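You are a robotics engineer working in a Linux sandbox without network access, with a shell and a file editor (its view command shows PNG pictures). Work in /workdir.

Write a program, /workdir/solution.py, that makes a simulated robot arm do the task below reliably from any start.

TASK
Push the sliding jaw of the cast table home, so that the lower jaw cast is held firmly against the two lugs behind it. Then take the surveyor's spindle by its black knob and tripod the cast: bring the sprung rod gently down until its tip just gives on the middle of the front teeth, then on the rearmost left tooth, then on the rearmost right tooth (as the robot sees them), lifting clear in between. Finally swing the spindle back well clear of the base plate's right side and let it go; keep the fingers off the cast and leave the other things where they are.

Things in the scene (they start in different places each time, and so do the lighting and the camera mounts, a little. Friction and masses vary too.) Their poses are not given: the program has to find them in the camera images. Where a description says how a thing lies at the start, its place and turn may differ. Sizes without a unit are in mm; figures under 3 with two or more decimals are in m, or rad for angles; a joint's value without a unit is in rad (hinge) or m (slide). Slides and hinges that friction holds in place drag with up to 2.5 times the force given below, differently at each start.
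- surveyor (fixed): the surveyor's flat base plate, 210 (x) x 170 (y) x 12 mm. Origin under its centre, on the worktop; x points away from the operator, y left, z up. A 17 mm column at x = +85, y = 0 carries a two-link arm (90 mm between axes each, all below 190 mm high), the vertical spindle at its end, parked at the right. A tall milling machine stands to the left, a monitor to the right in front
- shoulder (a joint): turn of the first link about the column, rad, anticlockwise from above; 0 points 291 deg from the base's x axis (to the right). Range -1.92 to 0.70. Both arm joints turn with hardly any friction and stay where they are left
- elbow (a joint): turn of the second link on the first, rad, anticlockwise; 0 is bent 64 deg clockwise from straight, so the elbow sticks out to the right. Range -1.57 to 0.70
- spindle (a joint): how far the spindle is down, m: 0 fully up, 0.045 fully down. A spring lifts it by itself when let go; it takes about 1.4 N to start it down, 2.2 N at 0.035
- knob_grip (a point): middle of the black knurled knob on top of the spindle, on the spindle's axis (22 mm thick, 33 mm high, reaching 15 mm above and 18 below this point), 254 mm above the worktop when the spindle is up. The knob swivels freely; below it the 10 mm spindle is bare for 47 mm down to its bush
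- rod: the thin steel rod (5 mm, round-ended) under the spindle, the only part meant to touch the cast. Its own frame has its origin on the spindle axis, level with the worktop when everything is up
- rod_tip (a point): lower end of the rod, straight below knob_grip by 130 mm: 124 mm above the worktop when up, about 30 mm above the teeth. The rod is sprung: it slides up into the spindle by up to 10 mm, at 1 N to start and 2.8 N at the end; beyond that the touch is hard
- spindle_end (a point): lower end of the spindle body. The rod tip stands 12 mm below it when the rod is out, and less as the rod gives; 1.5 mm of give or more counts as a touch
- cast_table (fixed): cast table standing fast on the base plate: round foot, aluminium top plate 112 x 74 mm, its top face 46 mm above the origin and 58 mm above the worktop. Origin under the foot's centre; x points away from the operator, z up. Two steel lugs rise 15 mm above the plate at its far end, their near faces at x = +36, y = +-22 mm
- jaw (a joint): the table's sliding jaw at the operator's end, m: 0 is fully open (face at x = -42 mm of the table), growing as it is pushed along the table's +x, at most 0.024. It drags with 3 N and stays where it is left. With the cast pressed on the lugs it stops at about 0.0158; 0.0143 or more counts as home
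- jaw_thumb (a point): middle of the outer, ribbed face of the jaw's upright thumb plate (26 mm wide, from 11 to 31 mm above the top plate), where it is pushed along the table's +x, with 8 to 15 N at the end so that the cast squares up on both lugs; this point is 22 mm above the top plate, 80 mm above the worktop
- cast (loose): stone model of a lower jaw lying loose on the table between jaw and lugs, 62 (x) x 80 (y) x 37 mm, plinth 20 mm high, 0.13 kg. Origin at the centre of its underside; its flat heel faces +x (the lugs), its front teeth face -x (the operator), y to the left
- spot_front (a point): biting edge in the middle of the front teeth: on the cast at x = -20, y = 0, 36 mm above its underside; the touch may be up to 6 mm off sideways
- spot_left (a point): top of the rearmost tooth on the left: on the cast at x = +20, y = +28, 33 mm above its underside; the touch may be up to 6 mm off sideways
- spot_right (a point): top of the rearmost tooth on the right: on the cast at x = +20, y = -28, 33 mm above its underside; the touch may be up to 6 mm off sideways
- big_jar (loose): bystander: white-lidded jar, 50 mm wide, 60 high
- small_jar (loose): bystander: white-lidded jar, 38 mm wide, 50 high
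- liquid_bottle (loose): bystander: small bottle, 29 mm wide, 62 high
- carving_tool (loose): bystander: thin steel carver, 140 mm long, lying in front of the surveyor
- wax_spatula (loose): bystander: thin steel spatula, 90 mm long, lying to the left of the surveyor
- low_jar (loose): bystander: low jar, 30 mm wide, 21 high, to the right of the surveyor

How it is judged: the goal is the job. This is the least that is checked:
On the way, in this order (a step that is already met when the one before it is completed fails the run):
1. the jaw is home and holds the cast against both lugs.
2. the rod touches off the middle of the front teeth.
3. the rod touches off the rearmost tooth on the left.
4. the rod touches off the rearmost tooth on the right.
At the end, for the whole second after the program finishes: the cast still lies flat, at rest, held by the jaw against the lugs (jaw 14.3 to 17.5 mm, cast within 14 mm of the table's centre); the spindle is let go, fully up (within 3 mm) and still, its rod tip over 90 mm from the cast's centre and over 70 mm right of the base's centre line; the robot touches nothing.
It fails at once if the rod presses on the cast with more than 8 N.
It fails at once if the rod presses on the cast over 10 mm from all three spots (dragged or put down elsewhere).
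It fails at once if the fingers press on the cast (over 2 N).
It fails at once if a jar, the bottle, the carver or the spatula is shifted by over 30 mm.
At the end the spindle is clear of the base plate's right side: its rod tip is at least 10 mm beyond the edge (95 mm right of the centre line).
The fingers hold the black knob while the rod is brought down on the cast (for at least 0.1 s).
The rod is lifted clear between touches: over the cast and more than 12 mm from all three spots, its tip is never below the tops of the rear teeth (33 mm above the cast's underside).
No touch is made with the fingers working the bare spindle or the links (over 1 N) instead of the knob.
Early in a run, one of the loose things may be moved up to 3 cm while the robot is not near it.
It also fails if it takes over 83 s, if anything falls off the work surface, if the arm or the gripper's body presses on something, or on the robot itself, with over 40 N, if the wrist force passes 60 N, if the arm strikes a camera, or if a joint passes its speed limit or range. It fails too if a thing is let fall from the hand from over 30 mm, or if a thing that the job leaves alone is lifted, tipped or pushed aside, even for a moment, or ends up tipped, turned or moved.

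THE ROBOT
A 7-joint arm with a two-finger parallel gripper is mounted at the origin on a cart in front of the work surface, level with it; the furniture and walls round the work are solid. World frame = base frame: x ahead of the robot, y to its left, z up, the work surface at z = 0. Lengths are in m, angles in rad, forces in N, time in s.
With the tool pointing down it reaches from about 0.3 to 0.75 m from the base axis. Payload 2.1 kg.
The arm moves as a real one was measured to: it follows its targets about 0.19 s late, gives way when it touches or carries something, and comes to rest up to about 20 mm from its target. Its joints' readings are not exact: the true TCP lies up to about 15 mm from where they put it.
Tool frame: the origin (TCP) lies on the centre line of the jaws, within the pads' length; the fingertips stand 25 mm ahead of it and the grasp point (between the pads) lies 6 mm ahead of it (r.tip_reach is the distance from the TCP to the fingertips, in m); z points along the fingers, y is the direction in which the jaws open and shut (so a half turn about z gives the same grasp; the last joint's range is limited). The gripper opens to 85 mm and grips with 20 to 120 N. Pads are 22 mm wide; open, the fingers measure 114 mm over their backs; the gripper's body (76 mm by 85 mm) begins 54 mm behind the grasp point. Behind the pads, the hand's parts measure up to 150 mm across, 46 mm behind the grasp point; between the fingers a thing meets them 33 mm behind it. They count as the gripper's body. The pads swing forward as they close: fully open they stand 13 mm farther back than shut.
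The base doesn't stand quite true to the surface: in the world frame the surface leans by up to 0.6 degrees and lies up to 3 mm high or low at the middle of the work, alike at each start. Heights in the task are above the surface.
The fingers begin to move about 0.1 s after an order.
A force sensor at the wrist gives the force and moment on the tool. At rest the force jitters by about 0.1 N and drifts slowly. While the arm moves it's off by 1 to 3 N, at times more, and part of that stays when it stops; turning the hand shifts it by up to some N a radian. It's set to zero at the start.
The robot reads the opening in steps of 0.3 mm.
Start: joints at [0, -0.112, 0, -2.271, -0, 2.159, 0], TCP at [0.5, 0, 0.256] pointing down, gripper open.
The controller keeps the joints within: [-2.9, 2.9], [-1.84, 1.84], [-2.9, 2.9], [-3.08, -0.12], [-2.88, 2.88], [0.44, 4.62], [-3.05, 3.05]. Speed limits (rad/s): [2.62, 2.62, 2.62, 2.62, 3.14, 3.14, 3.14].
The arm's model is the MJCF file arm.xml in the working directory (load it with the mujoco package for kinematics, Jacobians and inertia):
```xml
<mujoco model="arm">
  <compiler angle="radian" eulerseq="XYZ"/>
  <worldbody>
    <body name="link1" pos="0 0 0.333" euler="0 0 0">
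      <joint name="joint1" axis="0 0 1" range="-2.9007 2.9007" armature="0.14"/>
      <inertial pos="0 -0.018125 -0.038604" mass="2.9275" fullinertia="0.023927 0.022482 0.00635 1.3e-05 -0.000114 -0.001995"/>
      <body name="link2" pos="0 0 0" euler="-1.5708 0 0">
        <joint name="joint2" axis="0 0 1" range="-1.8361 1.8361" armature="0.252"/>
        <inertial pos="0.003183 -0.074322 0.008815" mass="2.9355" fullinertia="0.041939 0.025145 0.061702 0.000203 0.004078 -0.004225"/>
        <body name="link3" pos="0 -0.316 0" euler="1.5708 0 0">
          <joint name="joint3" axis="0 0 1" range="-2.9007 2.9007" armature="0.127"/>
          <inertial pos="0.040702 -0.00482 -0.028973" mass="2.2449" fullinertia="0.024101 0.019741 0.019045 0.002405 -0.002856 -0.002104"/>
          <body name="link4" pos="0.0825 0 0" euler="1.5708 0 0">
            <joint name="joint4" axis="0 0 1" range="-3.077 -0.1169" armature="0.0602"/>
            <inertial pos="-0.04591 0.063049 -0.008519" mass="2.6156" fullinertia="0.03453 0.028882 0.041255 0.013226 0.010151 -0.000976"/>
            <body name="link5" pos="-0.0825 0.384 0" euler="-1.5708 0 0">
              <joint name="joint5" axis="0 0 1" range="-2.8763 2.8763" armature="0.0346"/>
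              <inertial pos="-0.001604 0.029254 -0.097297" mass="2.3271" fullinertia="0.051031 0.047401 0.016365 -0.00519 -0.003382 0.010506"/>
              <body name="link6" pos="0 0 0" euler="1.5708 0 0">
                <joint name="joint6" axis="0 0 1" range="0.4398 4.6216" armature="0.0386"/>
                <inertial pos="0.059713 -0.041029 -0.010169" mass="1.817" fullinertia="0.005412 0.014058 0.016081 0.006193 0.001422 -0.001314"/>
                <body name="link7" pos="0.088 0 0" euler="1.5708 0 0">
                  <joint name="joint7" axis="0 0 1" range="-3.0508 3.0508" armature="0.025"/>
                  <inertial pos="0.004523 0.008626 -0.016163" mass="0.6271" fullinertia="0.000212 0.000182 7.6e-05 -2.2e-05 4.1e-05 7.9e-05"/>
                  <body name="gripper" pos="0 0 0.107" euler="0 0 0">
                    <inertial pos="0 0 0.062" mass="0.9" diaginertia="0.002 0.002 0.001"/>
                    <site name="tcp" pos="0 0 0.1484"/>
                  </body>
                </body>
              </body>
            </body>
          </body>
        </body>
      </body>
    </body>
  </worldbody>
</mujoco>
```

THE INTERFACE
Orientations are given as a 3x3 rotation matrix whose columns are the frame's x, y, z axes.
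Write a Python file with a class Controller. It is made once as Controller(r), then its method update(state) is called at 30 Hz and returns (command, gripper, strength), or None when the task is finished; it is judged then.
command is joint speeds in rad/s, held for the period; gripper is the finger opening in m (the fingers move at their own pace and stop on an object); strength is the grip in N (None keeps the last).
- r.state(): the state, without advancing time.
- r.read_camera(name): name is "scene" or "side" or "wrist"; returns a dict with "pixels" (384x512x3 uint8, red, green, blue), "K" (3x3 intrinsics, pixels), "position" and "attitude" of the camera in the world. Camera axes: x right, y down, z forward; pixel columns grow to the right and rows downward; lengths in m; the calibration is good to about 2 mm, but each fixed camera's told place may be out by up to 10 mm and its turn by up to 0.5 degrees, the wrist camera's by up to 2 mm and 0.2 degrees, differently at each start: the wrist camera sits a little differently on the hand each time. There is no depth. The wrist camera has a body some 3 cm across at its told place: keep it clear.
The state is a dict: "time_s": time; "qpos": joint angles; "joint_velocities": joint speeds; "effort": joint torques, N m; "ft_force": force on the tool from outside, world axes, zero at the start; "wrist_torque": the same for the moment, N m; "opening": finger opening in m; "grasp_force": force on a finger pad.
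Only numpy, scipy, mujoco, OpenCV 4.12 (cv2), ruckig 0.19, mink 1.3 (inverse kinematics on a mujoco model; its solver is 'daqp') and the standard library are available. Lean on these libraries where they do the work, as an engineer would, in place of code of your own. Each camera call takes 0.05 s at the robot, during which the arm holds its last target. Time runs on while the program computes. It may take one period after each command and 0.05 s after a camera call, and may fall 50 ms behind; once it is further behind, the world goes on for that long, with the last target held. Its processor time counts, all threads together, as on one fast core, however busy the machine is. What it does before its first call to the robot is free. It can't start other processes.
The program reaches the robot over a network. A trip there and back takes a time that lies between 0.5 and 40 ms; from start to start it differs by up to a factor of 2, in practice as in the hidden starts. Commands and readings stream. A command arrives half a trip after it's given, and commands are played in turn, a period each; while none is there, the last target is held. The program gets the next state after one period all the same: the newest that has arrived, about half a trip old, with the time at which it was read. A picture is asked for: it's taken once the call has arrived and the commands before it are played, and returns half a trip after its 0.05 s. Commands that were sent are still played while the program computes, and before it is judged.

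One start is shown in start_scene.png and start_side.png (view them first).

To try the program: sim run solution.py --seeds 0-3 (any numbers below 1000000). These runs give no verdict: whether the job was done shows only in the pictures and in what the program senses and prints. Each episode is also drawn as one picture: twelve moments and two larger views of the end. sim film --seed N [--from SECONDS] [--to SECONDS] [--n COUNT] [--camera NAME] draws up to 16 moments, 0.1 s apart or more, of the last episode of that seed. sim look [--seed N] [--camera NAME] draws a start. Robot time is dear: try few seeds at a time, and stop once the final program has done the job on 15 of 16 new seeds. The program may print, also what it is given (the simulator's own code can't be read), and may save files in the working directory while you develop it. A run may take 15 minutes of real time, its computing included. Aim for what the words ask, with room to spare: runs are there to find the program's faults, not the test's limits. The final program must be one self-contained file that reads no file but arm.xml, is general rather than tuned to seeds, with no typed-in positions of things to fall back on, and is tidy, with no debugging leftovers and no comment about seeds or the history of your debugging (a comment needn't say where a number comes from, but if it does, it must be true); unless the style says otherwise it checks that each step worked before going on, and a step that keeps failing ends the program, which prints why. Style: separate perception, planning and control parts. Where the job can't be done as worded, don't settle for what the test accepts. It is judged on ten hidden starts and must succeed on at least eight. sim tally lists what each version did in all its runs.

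View /workdir/start_scene.png

View /workdir/start_side.png

```bash
cd /workdir; ls -la; sim --help; sim run --help; sim look --help; sim film --help; nproc; python -c "import matplotlib; print('mpl')"
```

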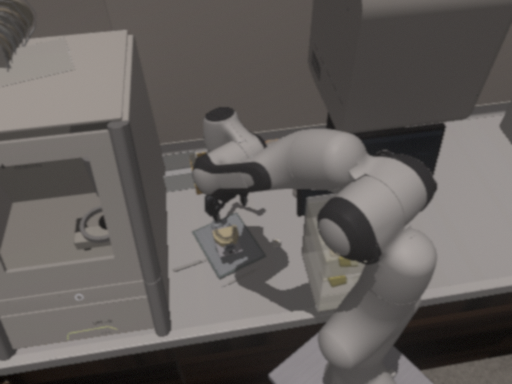

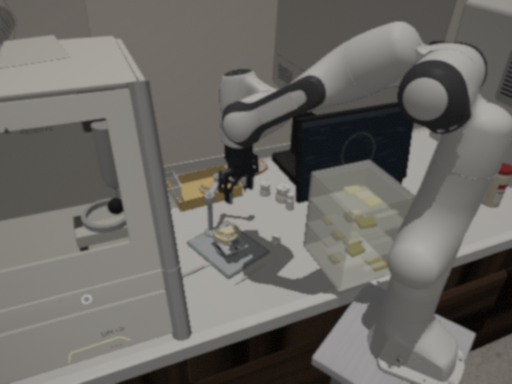

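```text
total 436
drwxr-xr-x  3 agent agent   4096 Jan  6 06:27 .
drwxr-xr-x 23 root  root    4096 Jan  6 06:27 ..
-rw-r--r--  1 agent agent   2518 Jan  1  1970 arm.xml
drwxr-xr-x  2 agent agent   4096 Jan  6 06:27 pics
-rw-r--r--  1 agent agent 214769 Jan  1  1970 start_scene.png
-rw-r--r--  1 agent agent 209405 Jan  1  1970 start_side.png
usage: sim [-h] {run,look,film,tally} ...

positional arguments:
  {run,look,film,tally}

options:
  -h, --help            show this help message and exit
usage: sim run [-h] [--seeds SEEDS] [--film] program

positional arguments:
  program

options:
  -h, --help     show this help message and exit
  --seeds SEEDS
  --film
usage: sim look [-h] [--seed SEED] [--camera CAMERA]

options:
  -h, --help       show this help message and exit
  --seed SEED
  --camera CAMERA
usage: sim film [-h] [--seed SEED] [--from START] [--to STOP] [--n N]
                [--camera CAMERA]

options:
  -h, --help       show this help message and exit
  --seed SEED
  --from START
  --to STOP
  --n N
  --camera CAMERA
4
Traceback (most recent call last):
  File "<string>", line 1, in <module>
    import matplotlib; print('mpl')
    ^^^^^^^^^^^^^^^^^
ModuleNotFoundError: No module named 'matplotlib'
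```

```bash
cd /workdir; ls pics; sim look --seed 0 --camera wrist; sim look --seed 1 --camera wrist; sim look --seed 1; sim tally; ls pics
```

```text
picture: /workdir/pics/look_1.png
picture: /workdir/pics/look_2.png
picture: /workdir/pics/look_3.png
no runs yet
look_1.png
look_2.png
look_3.png
```

View /workdir/pics/look_1.png

View /workdir/pics/look_2.png

View /workdir/pics/look_3.png

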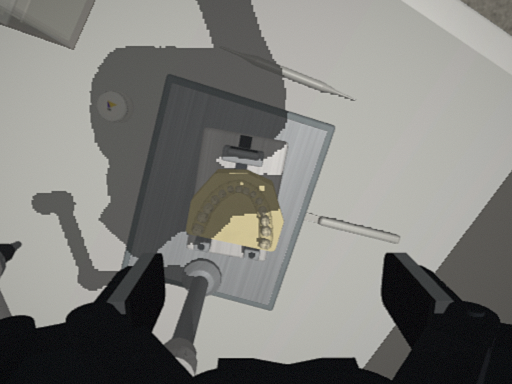

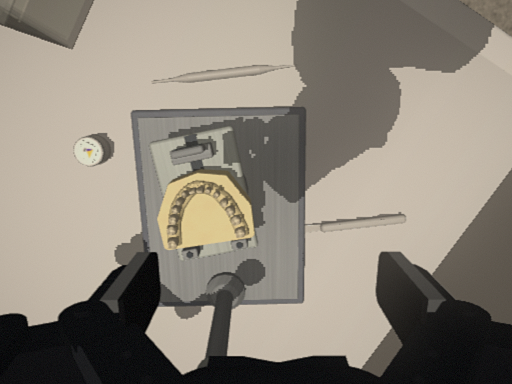

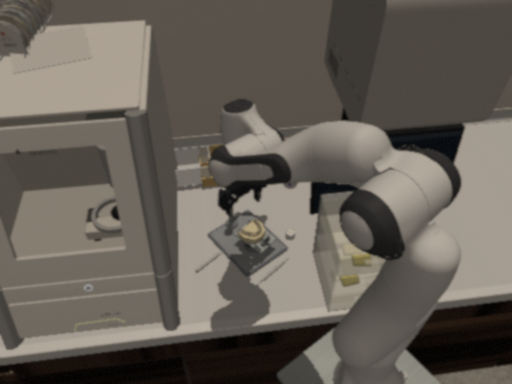

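```bash
mkdir -p /workdir/dev/data; cd /workdir; cat > dev/probe1.py <<'E'
import numpy as np, mujoco, pickle, time, os
from scipy.spatial.transform import Rotation as Rot
np.set_printoptions(precision=4,suppress=True,linewidth=160)
class Controller:
    def __init__(s,r):
        s.r=r; s.m=mujoco.MjModel.from_xml_path('arm.xml'); s.d=mujoco.MjData(s.m)
        s.g=s.run(); s.log=[]; s.pics=[]; s.grip=0.085
        print([a for a in dir(r) if not a.startswith('_')], r.tip_reach)
    def fk(s,q):
        s.d.qpos[:]=q; mujoco.mj_kinematics(s.m,s.d); mujoco.mj_comPos(s.m,s.d)
        J=np.zeros((6,7)); mujoco.mj_jacSite(s.m,s.d,J[:3],J[3:],0)
        return s.d.site_xpos[0].copy(), s.d.site_xmat[0].reshape(3,3).copy(),J
    def update(s,st):
        s.st=st
        try: v=next(s.g)
        except StopIteration:
            pickle.dump((s.log,s.pics),open('/workdir/dev/data/p1_%d.pkl'%len(os.listdir('/workdir/dev/data')),'wb')); return None
        s.log.append((st,s.qc.copy()))
        s.qc=s.qc+v/30
        return v,s.grip,None
    def snap(s,n='wrist'):
        c=s.r.read_camera(n); st=s.r.state(); p,R,_=s.fk(st['qpos'])
        s.pics.append((n,c,st))
        print(n,st['time_s'],'tcp',p,'cmd',s.fk(s.qc)[0],'cam in tool',R.T@(c['position']-p),Rot.from_matrix(R.T@c['attitude']).as_rotvec(),st['ft_force'])
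    def move(s,p1,R1,T):
        p0,R0,_=s.fk(s.qc); w=Rot.from_matrix(R1@R0.T).as_rotvec(); n=int(T*30)
        for i in range(1,n+1):
            u=i/n; u=u**3*(10-15*u+6*u*u)
            p,R,J=s.fk(s.qc)
            e=np.r_[p0+(p1-p0)*u-p,Rot.from_matrix(Rot.from_rotvec(w*u).as_matrix()@R0@R.T).as_rotvec()]
            yield np.linalg.pinv(J)@e*30
        for i in range(24): yield np.zeros(7)
    def run(s):
        s.qc=np.array(s.st['qpos']); p,R,_=s.fk(s.qc); print(s.st,R)
        for n in ('wrist','scene','side'): s.snap(n)
        print(s.pics[0][1]['K'],s.pics[0][1]['attitude'])
        for P in ([.5,0,.36],[.58,-.08,.36],[.62,-.14,.36],[.52,-.12,.36],[.5,0.03,.33]):
            yield from s.move(np.array(P),R,1.5); s.snap()
        s.grip=0.0
        yield from s.move(np.array([.47,0.03,.22]),R,1.5); s.snap()
        for d in ([.003,0,0],[.003,0,0],[.003,0,0],[0,.003,0],[0,.003,0],[0,0,.003],[0,0,.003]):
            yield from s.move(s.fk(s.qc)[0]+d,R,.3); print(s.fk(s.qc)[0],s.fk(s.st['qpos'])[0])
        s.snap()
E
sim run dev/probe1.py --seeds 0
```

```text
seed 0: ran (23.31 s)
  peaks (forces smoothed over 0.04 s; joint_speed as a share of its limit): {'wrist_N': 0.69, 'joint_speed': 0.18}
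  printed:
    ['MotionError', 'read_camera', 'state', 'tip_reach'] 0.025
    {'time_s': 0.0, 'qpos': array([-0.    , -0.1031,  0.    , -2.27  , -0.    ,  2.1592,  0.    ]), 'joint_velocities': array([-0.0006, -0.0005, -0.0002, -0.0006,  0.0004,  0.0009,  0.0003]), 'effort': array([ -0.0807, -28.3531,  -0.1609,  23.3646,   0.6536,   2.5572,  -0.0681]), 'ft_force': array([0., 0., 0.]), 'wrist_torque': array([-0.0025, -0.0016, -0.0038]), 'grasp_force': 0.0, 'opening': 0.085374} [[ 1.     -0.     -0.0077]
     [ 0.     -1.      0.    ]
     [-0.0077 -0.     -1.    ]]
    wrist 0.05 tcp [0.4997 0.     0.2524] cmd [0.4997 0.     0.2524] cam in tool [-0.0646  0.0054 -0.1174] [-0.2062  0.2064 -1.5599] [ 0.0116 -0.0089 -0.0223]
    scene 0.1 tcp [0.4997 0.     0.2524] cmd [0.4997 0.     0.2524] cam in tool [-0.7292 -0.4594 -0.9558] [0.4159 0.8109 2.1641] [ 0.0261 -0.0794  0.0387]
    side 0.15 tcp [0.4997 0.     0.2524] cmd [0.4997 0.     0.2524] cam in tool [-0.6396 -0.757  -0.6433] [0.423  1.1973 2.2675] [-0.0006  0.0317 -0.0071]
    [[361.1452   0.     255.8974]
     [  0.     361.1452 195.3321]
     [  0.       0.       1.    ]] [[ 0.001   0.9676  0.2524]
     [ 1.     -0.001  -0.    ]
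     [ 0.0003  0.2524 -0.9676]]
    wrist 2.5 tcp [0.504  0.     0.3549] cmd [ 0.5  -0.    0.36] cam in tool [-0.0646  0.0054 -0.1174] [-0.2062  0.2064 -1.5599] [ 0.1001  0.3409 -0.5615]
    wrist 4.85 tcp [ 0.5806 -0.0787  0.3574] cmd [ 0.58 -0.08  0.36] cam in tool [-0.0646  0.0054 -0.1174] [-0.2062  0.2063 -1.5599] [-0.1858  0.0728 -0.4973]
    wrist 7.2 tcp [ 0.6198 -0.1405  0.3583] cmd [ 0.62 -0.14  0.36] cam in tool [-0.0646  0.0054 -0.1174] [-0.2062  0.2063 -1.5599] [-0.3283  0.5294 -0.1846]
    wrist 9.55 tcp [ 0.5228 -0.121   0.3596] cmd [ 0.52 -0.12  0.36] cam in tool [-0.0646  0.0054 -0.1174] [-0.2062  0.2063 -1.5599] [-0.3533 -0.0835 -0.0028]
    wrist 11.9083 tcp [0.5038 0.0271 0.3289] cmd [0.5  0.03 0.33] cam in tool [-0.0646  0.0054 -0.1174] [-0.2062  0.2064 -1.5599] [-0.3848 -0.1567 -0.2852]
    wrist 14.2583 tcp [0.4701 0.0246 0.2213] cmd [0.47 0.03 0.22] cam in tool [-0.0646  0.0054 -0.1174] [-0.2062  0.2064 -1.5599] [-0.3694  0.2423 -0.0294]
    [0.473 0.03  0.22 ] [0.4707 0.0247 0.2215]
    [0.476 0.03  0.22 ] [0.4714 0.0247 0.2201]
    [0.479 0.03  0.22 ] [0.4732 0.0249 0.2196]
    [0.479 0.033 0.22 ] [0.4732 0.0275 0.2197]
    [0.479 0.036 0.22 ] [0.4732 0.0304 0.2197]
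    [0.479 0.036 0.223] [0.4751 0.0305 0.2216]
    [0.479 0.036 0.226] [0.4769 0.0307 0.2234]
    wrist 22.0083 tcp [0.4769 0.0307 0.2234] cmd [0.479 0.036 0.226] cam in tool [-0.0646  0.0054 -0.1174] [-0.2062  0.2063 -1.5599] [-0.188   0.5272  0.0039]
seed 0 drawn, picture: /workdir/pics/film_1_0.png
1 run
```

```bash
cd /workdir; cat > dev/sheet.py <<'E'
import pickle,sys,cv2,numpy as np
log,pics=pickle.load(open(sys.argv[1],'rb'))[:2]
ims=[c['pixels'][:,:,::-1] for n,c,st in pics if n=='wrist']
if len(sys.argv)>2: ims=[ims[int(i)] for i in sys.argv[2].split(',')]
while len(ims)%3: ims.append(ims[0]*0)
cv2.imwrite('/workdir/dev/s.png',np.vstack([np.hstack(ims[i:i+3]) for i in range(0,len(ims),3)]))
E
python dev/sheet.py dev/data/p1_0.pkl
```

View /workdir/dev/s.png

View /workdir/pics/film_1_0.png

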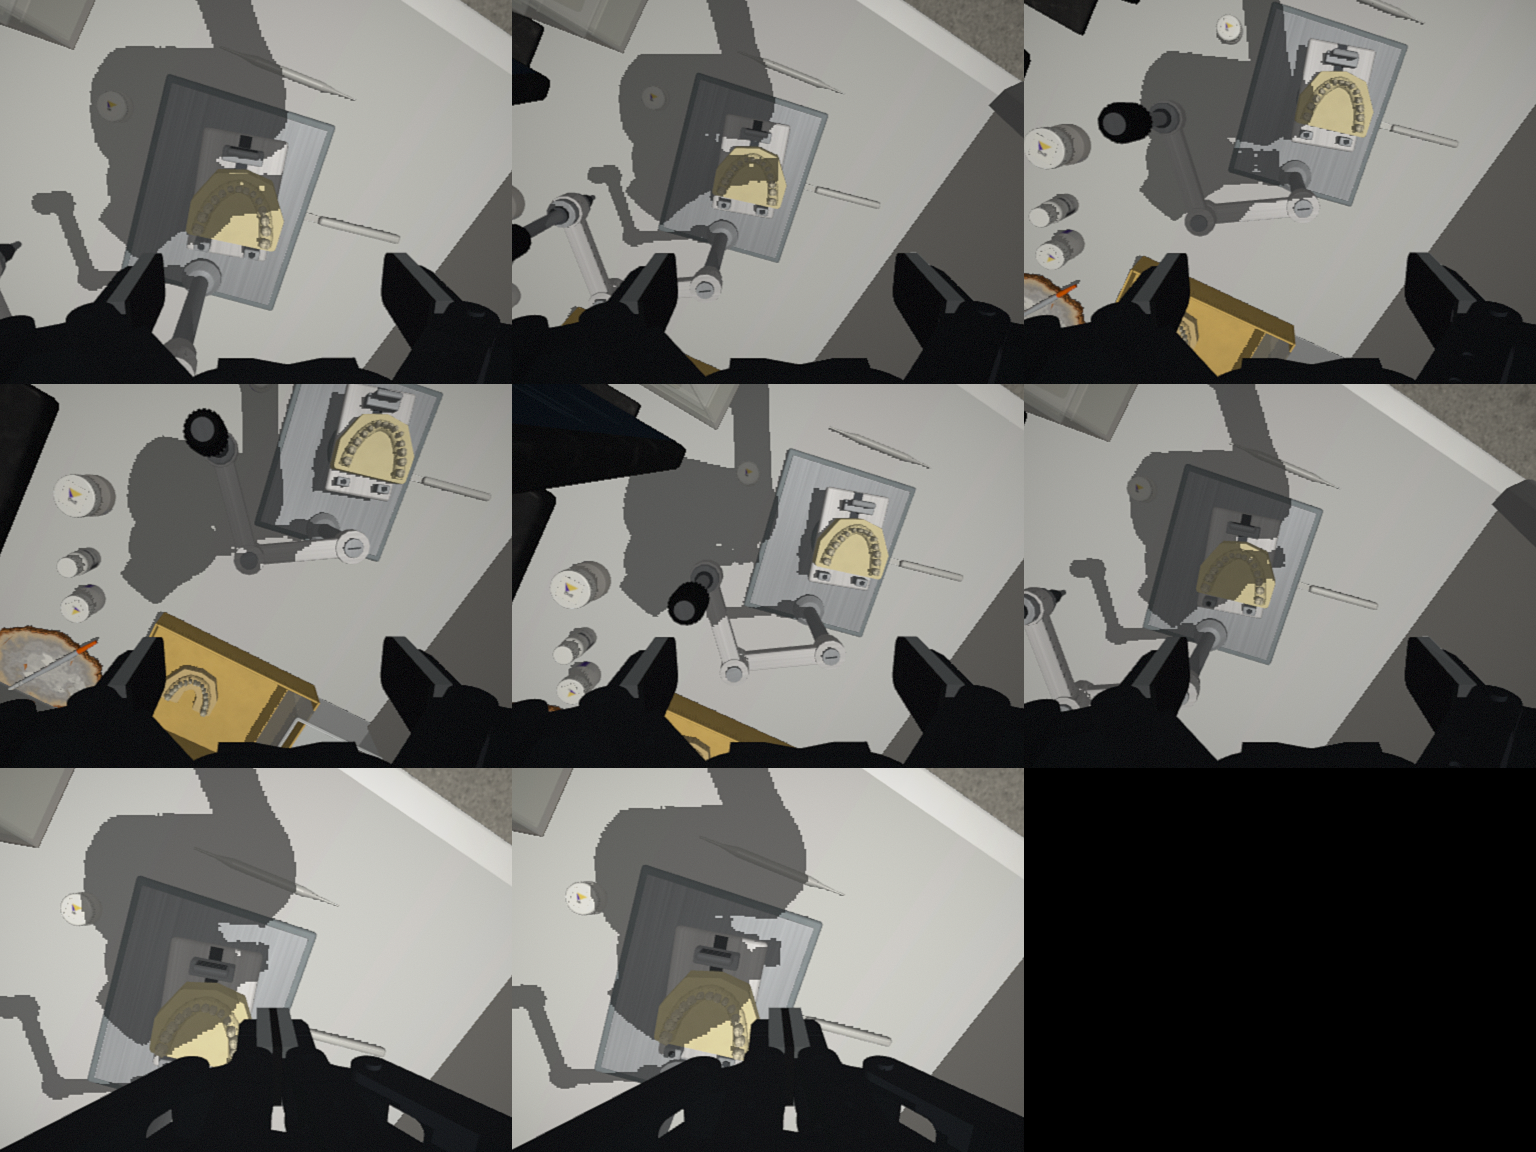

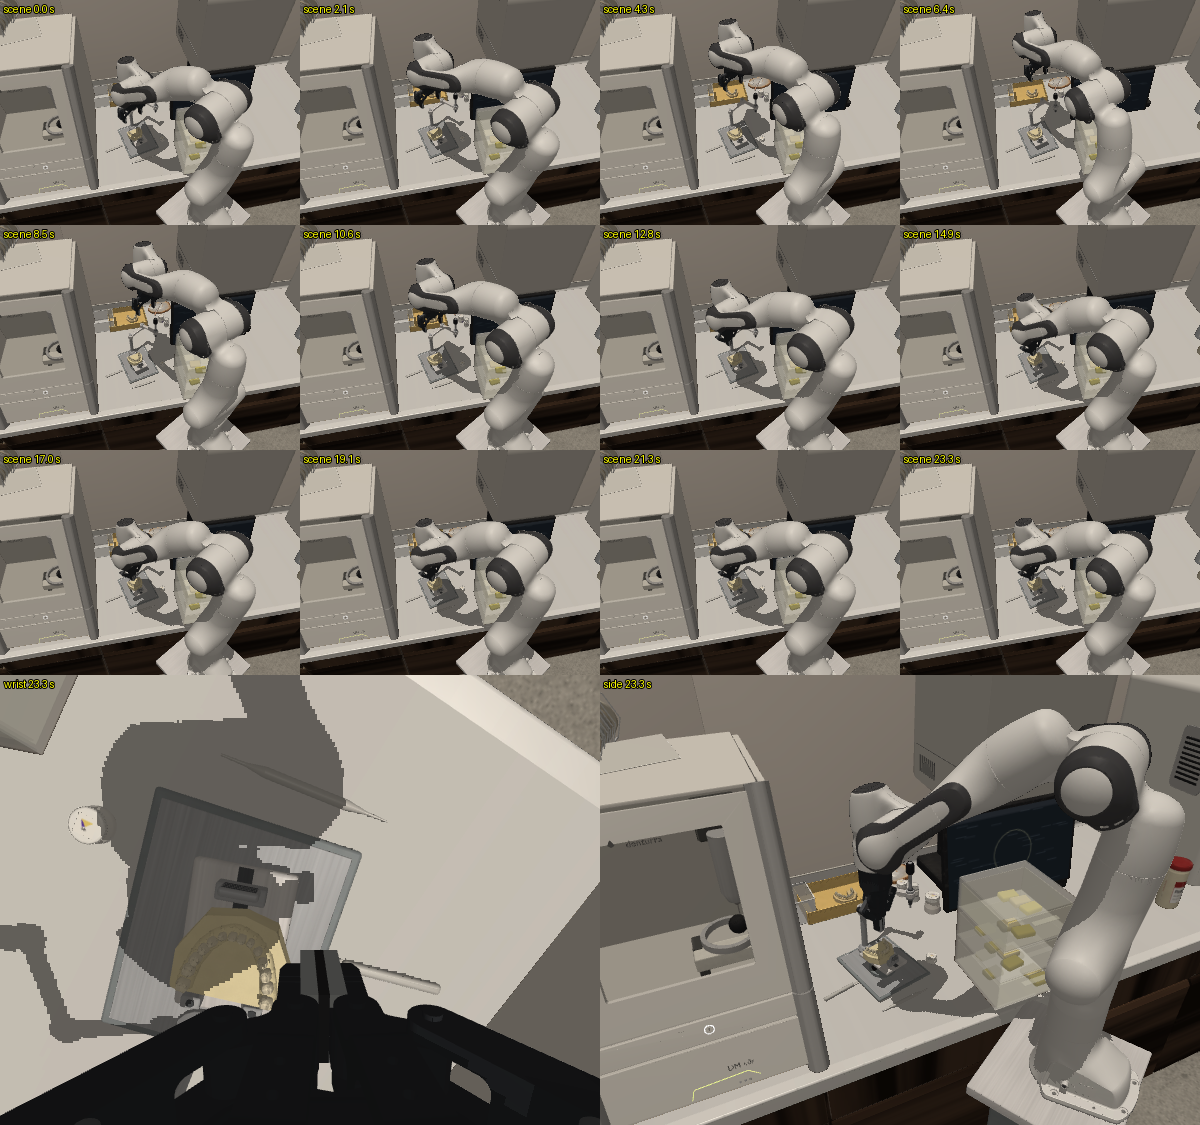

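```bash
cd /workdir; for i in 2 3 4 5 6 7 8 9 10 11 12 13; do sim look --seed $i --camera wrist; done >/dev/null; python - <<'E'
import cv2,numpy as np,pickle
ims=[cv2.imread(f'pics/look_{i}.png') for i in range(4,16)]
cv2.imwrite('dev/s.png',np.vstack([np.hstack(ims[i:i+3]) for i in range(0,12,3)]))
log,pics=pickle.load(open('dev/data/p1_0.pkl','rb'))
w=[c['pixels'][:,:,::-1] for n,c,st in pics if n=='wrist']
a=cv2.resize(w[3][0:200,150:470],None,fx=4,fy=4,interpolation=cv2.INTER_CUBIC)
b=cv2.resize(w[7][150:310,60:380],None,fx=4,fy=4,interpolation=cv2.INTER_CUBIC)
cv2.imwrite('dev/z.png',np.vstack([a,b]))
E
```

View /workdir/dev/s.png

View /workdir/dev/z.png

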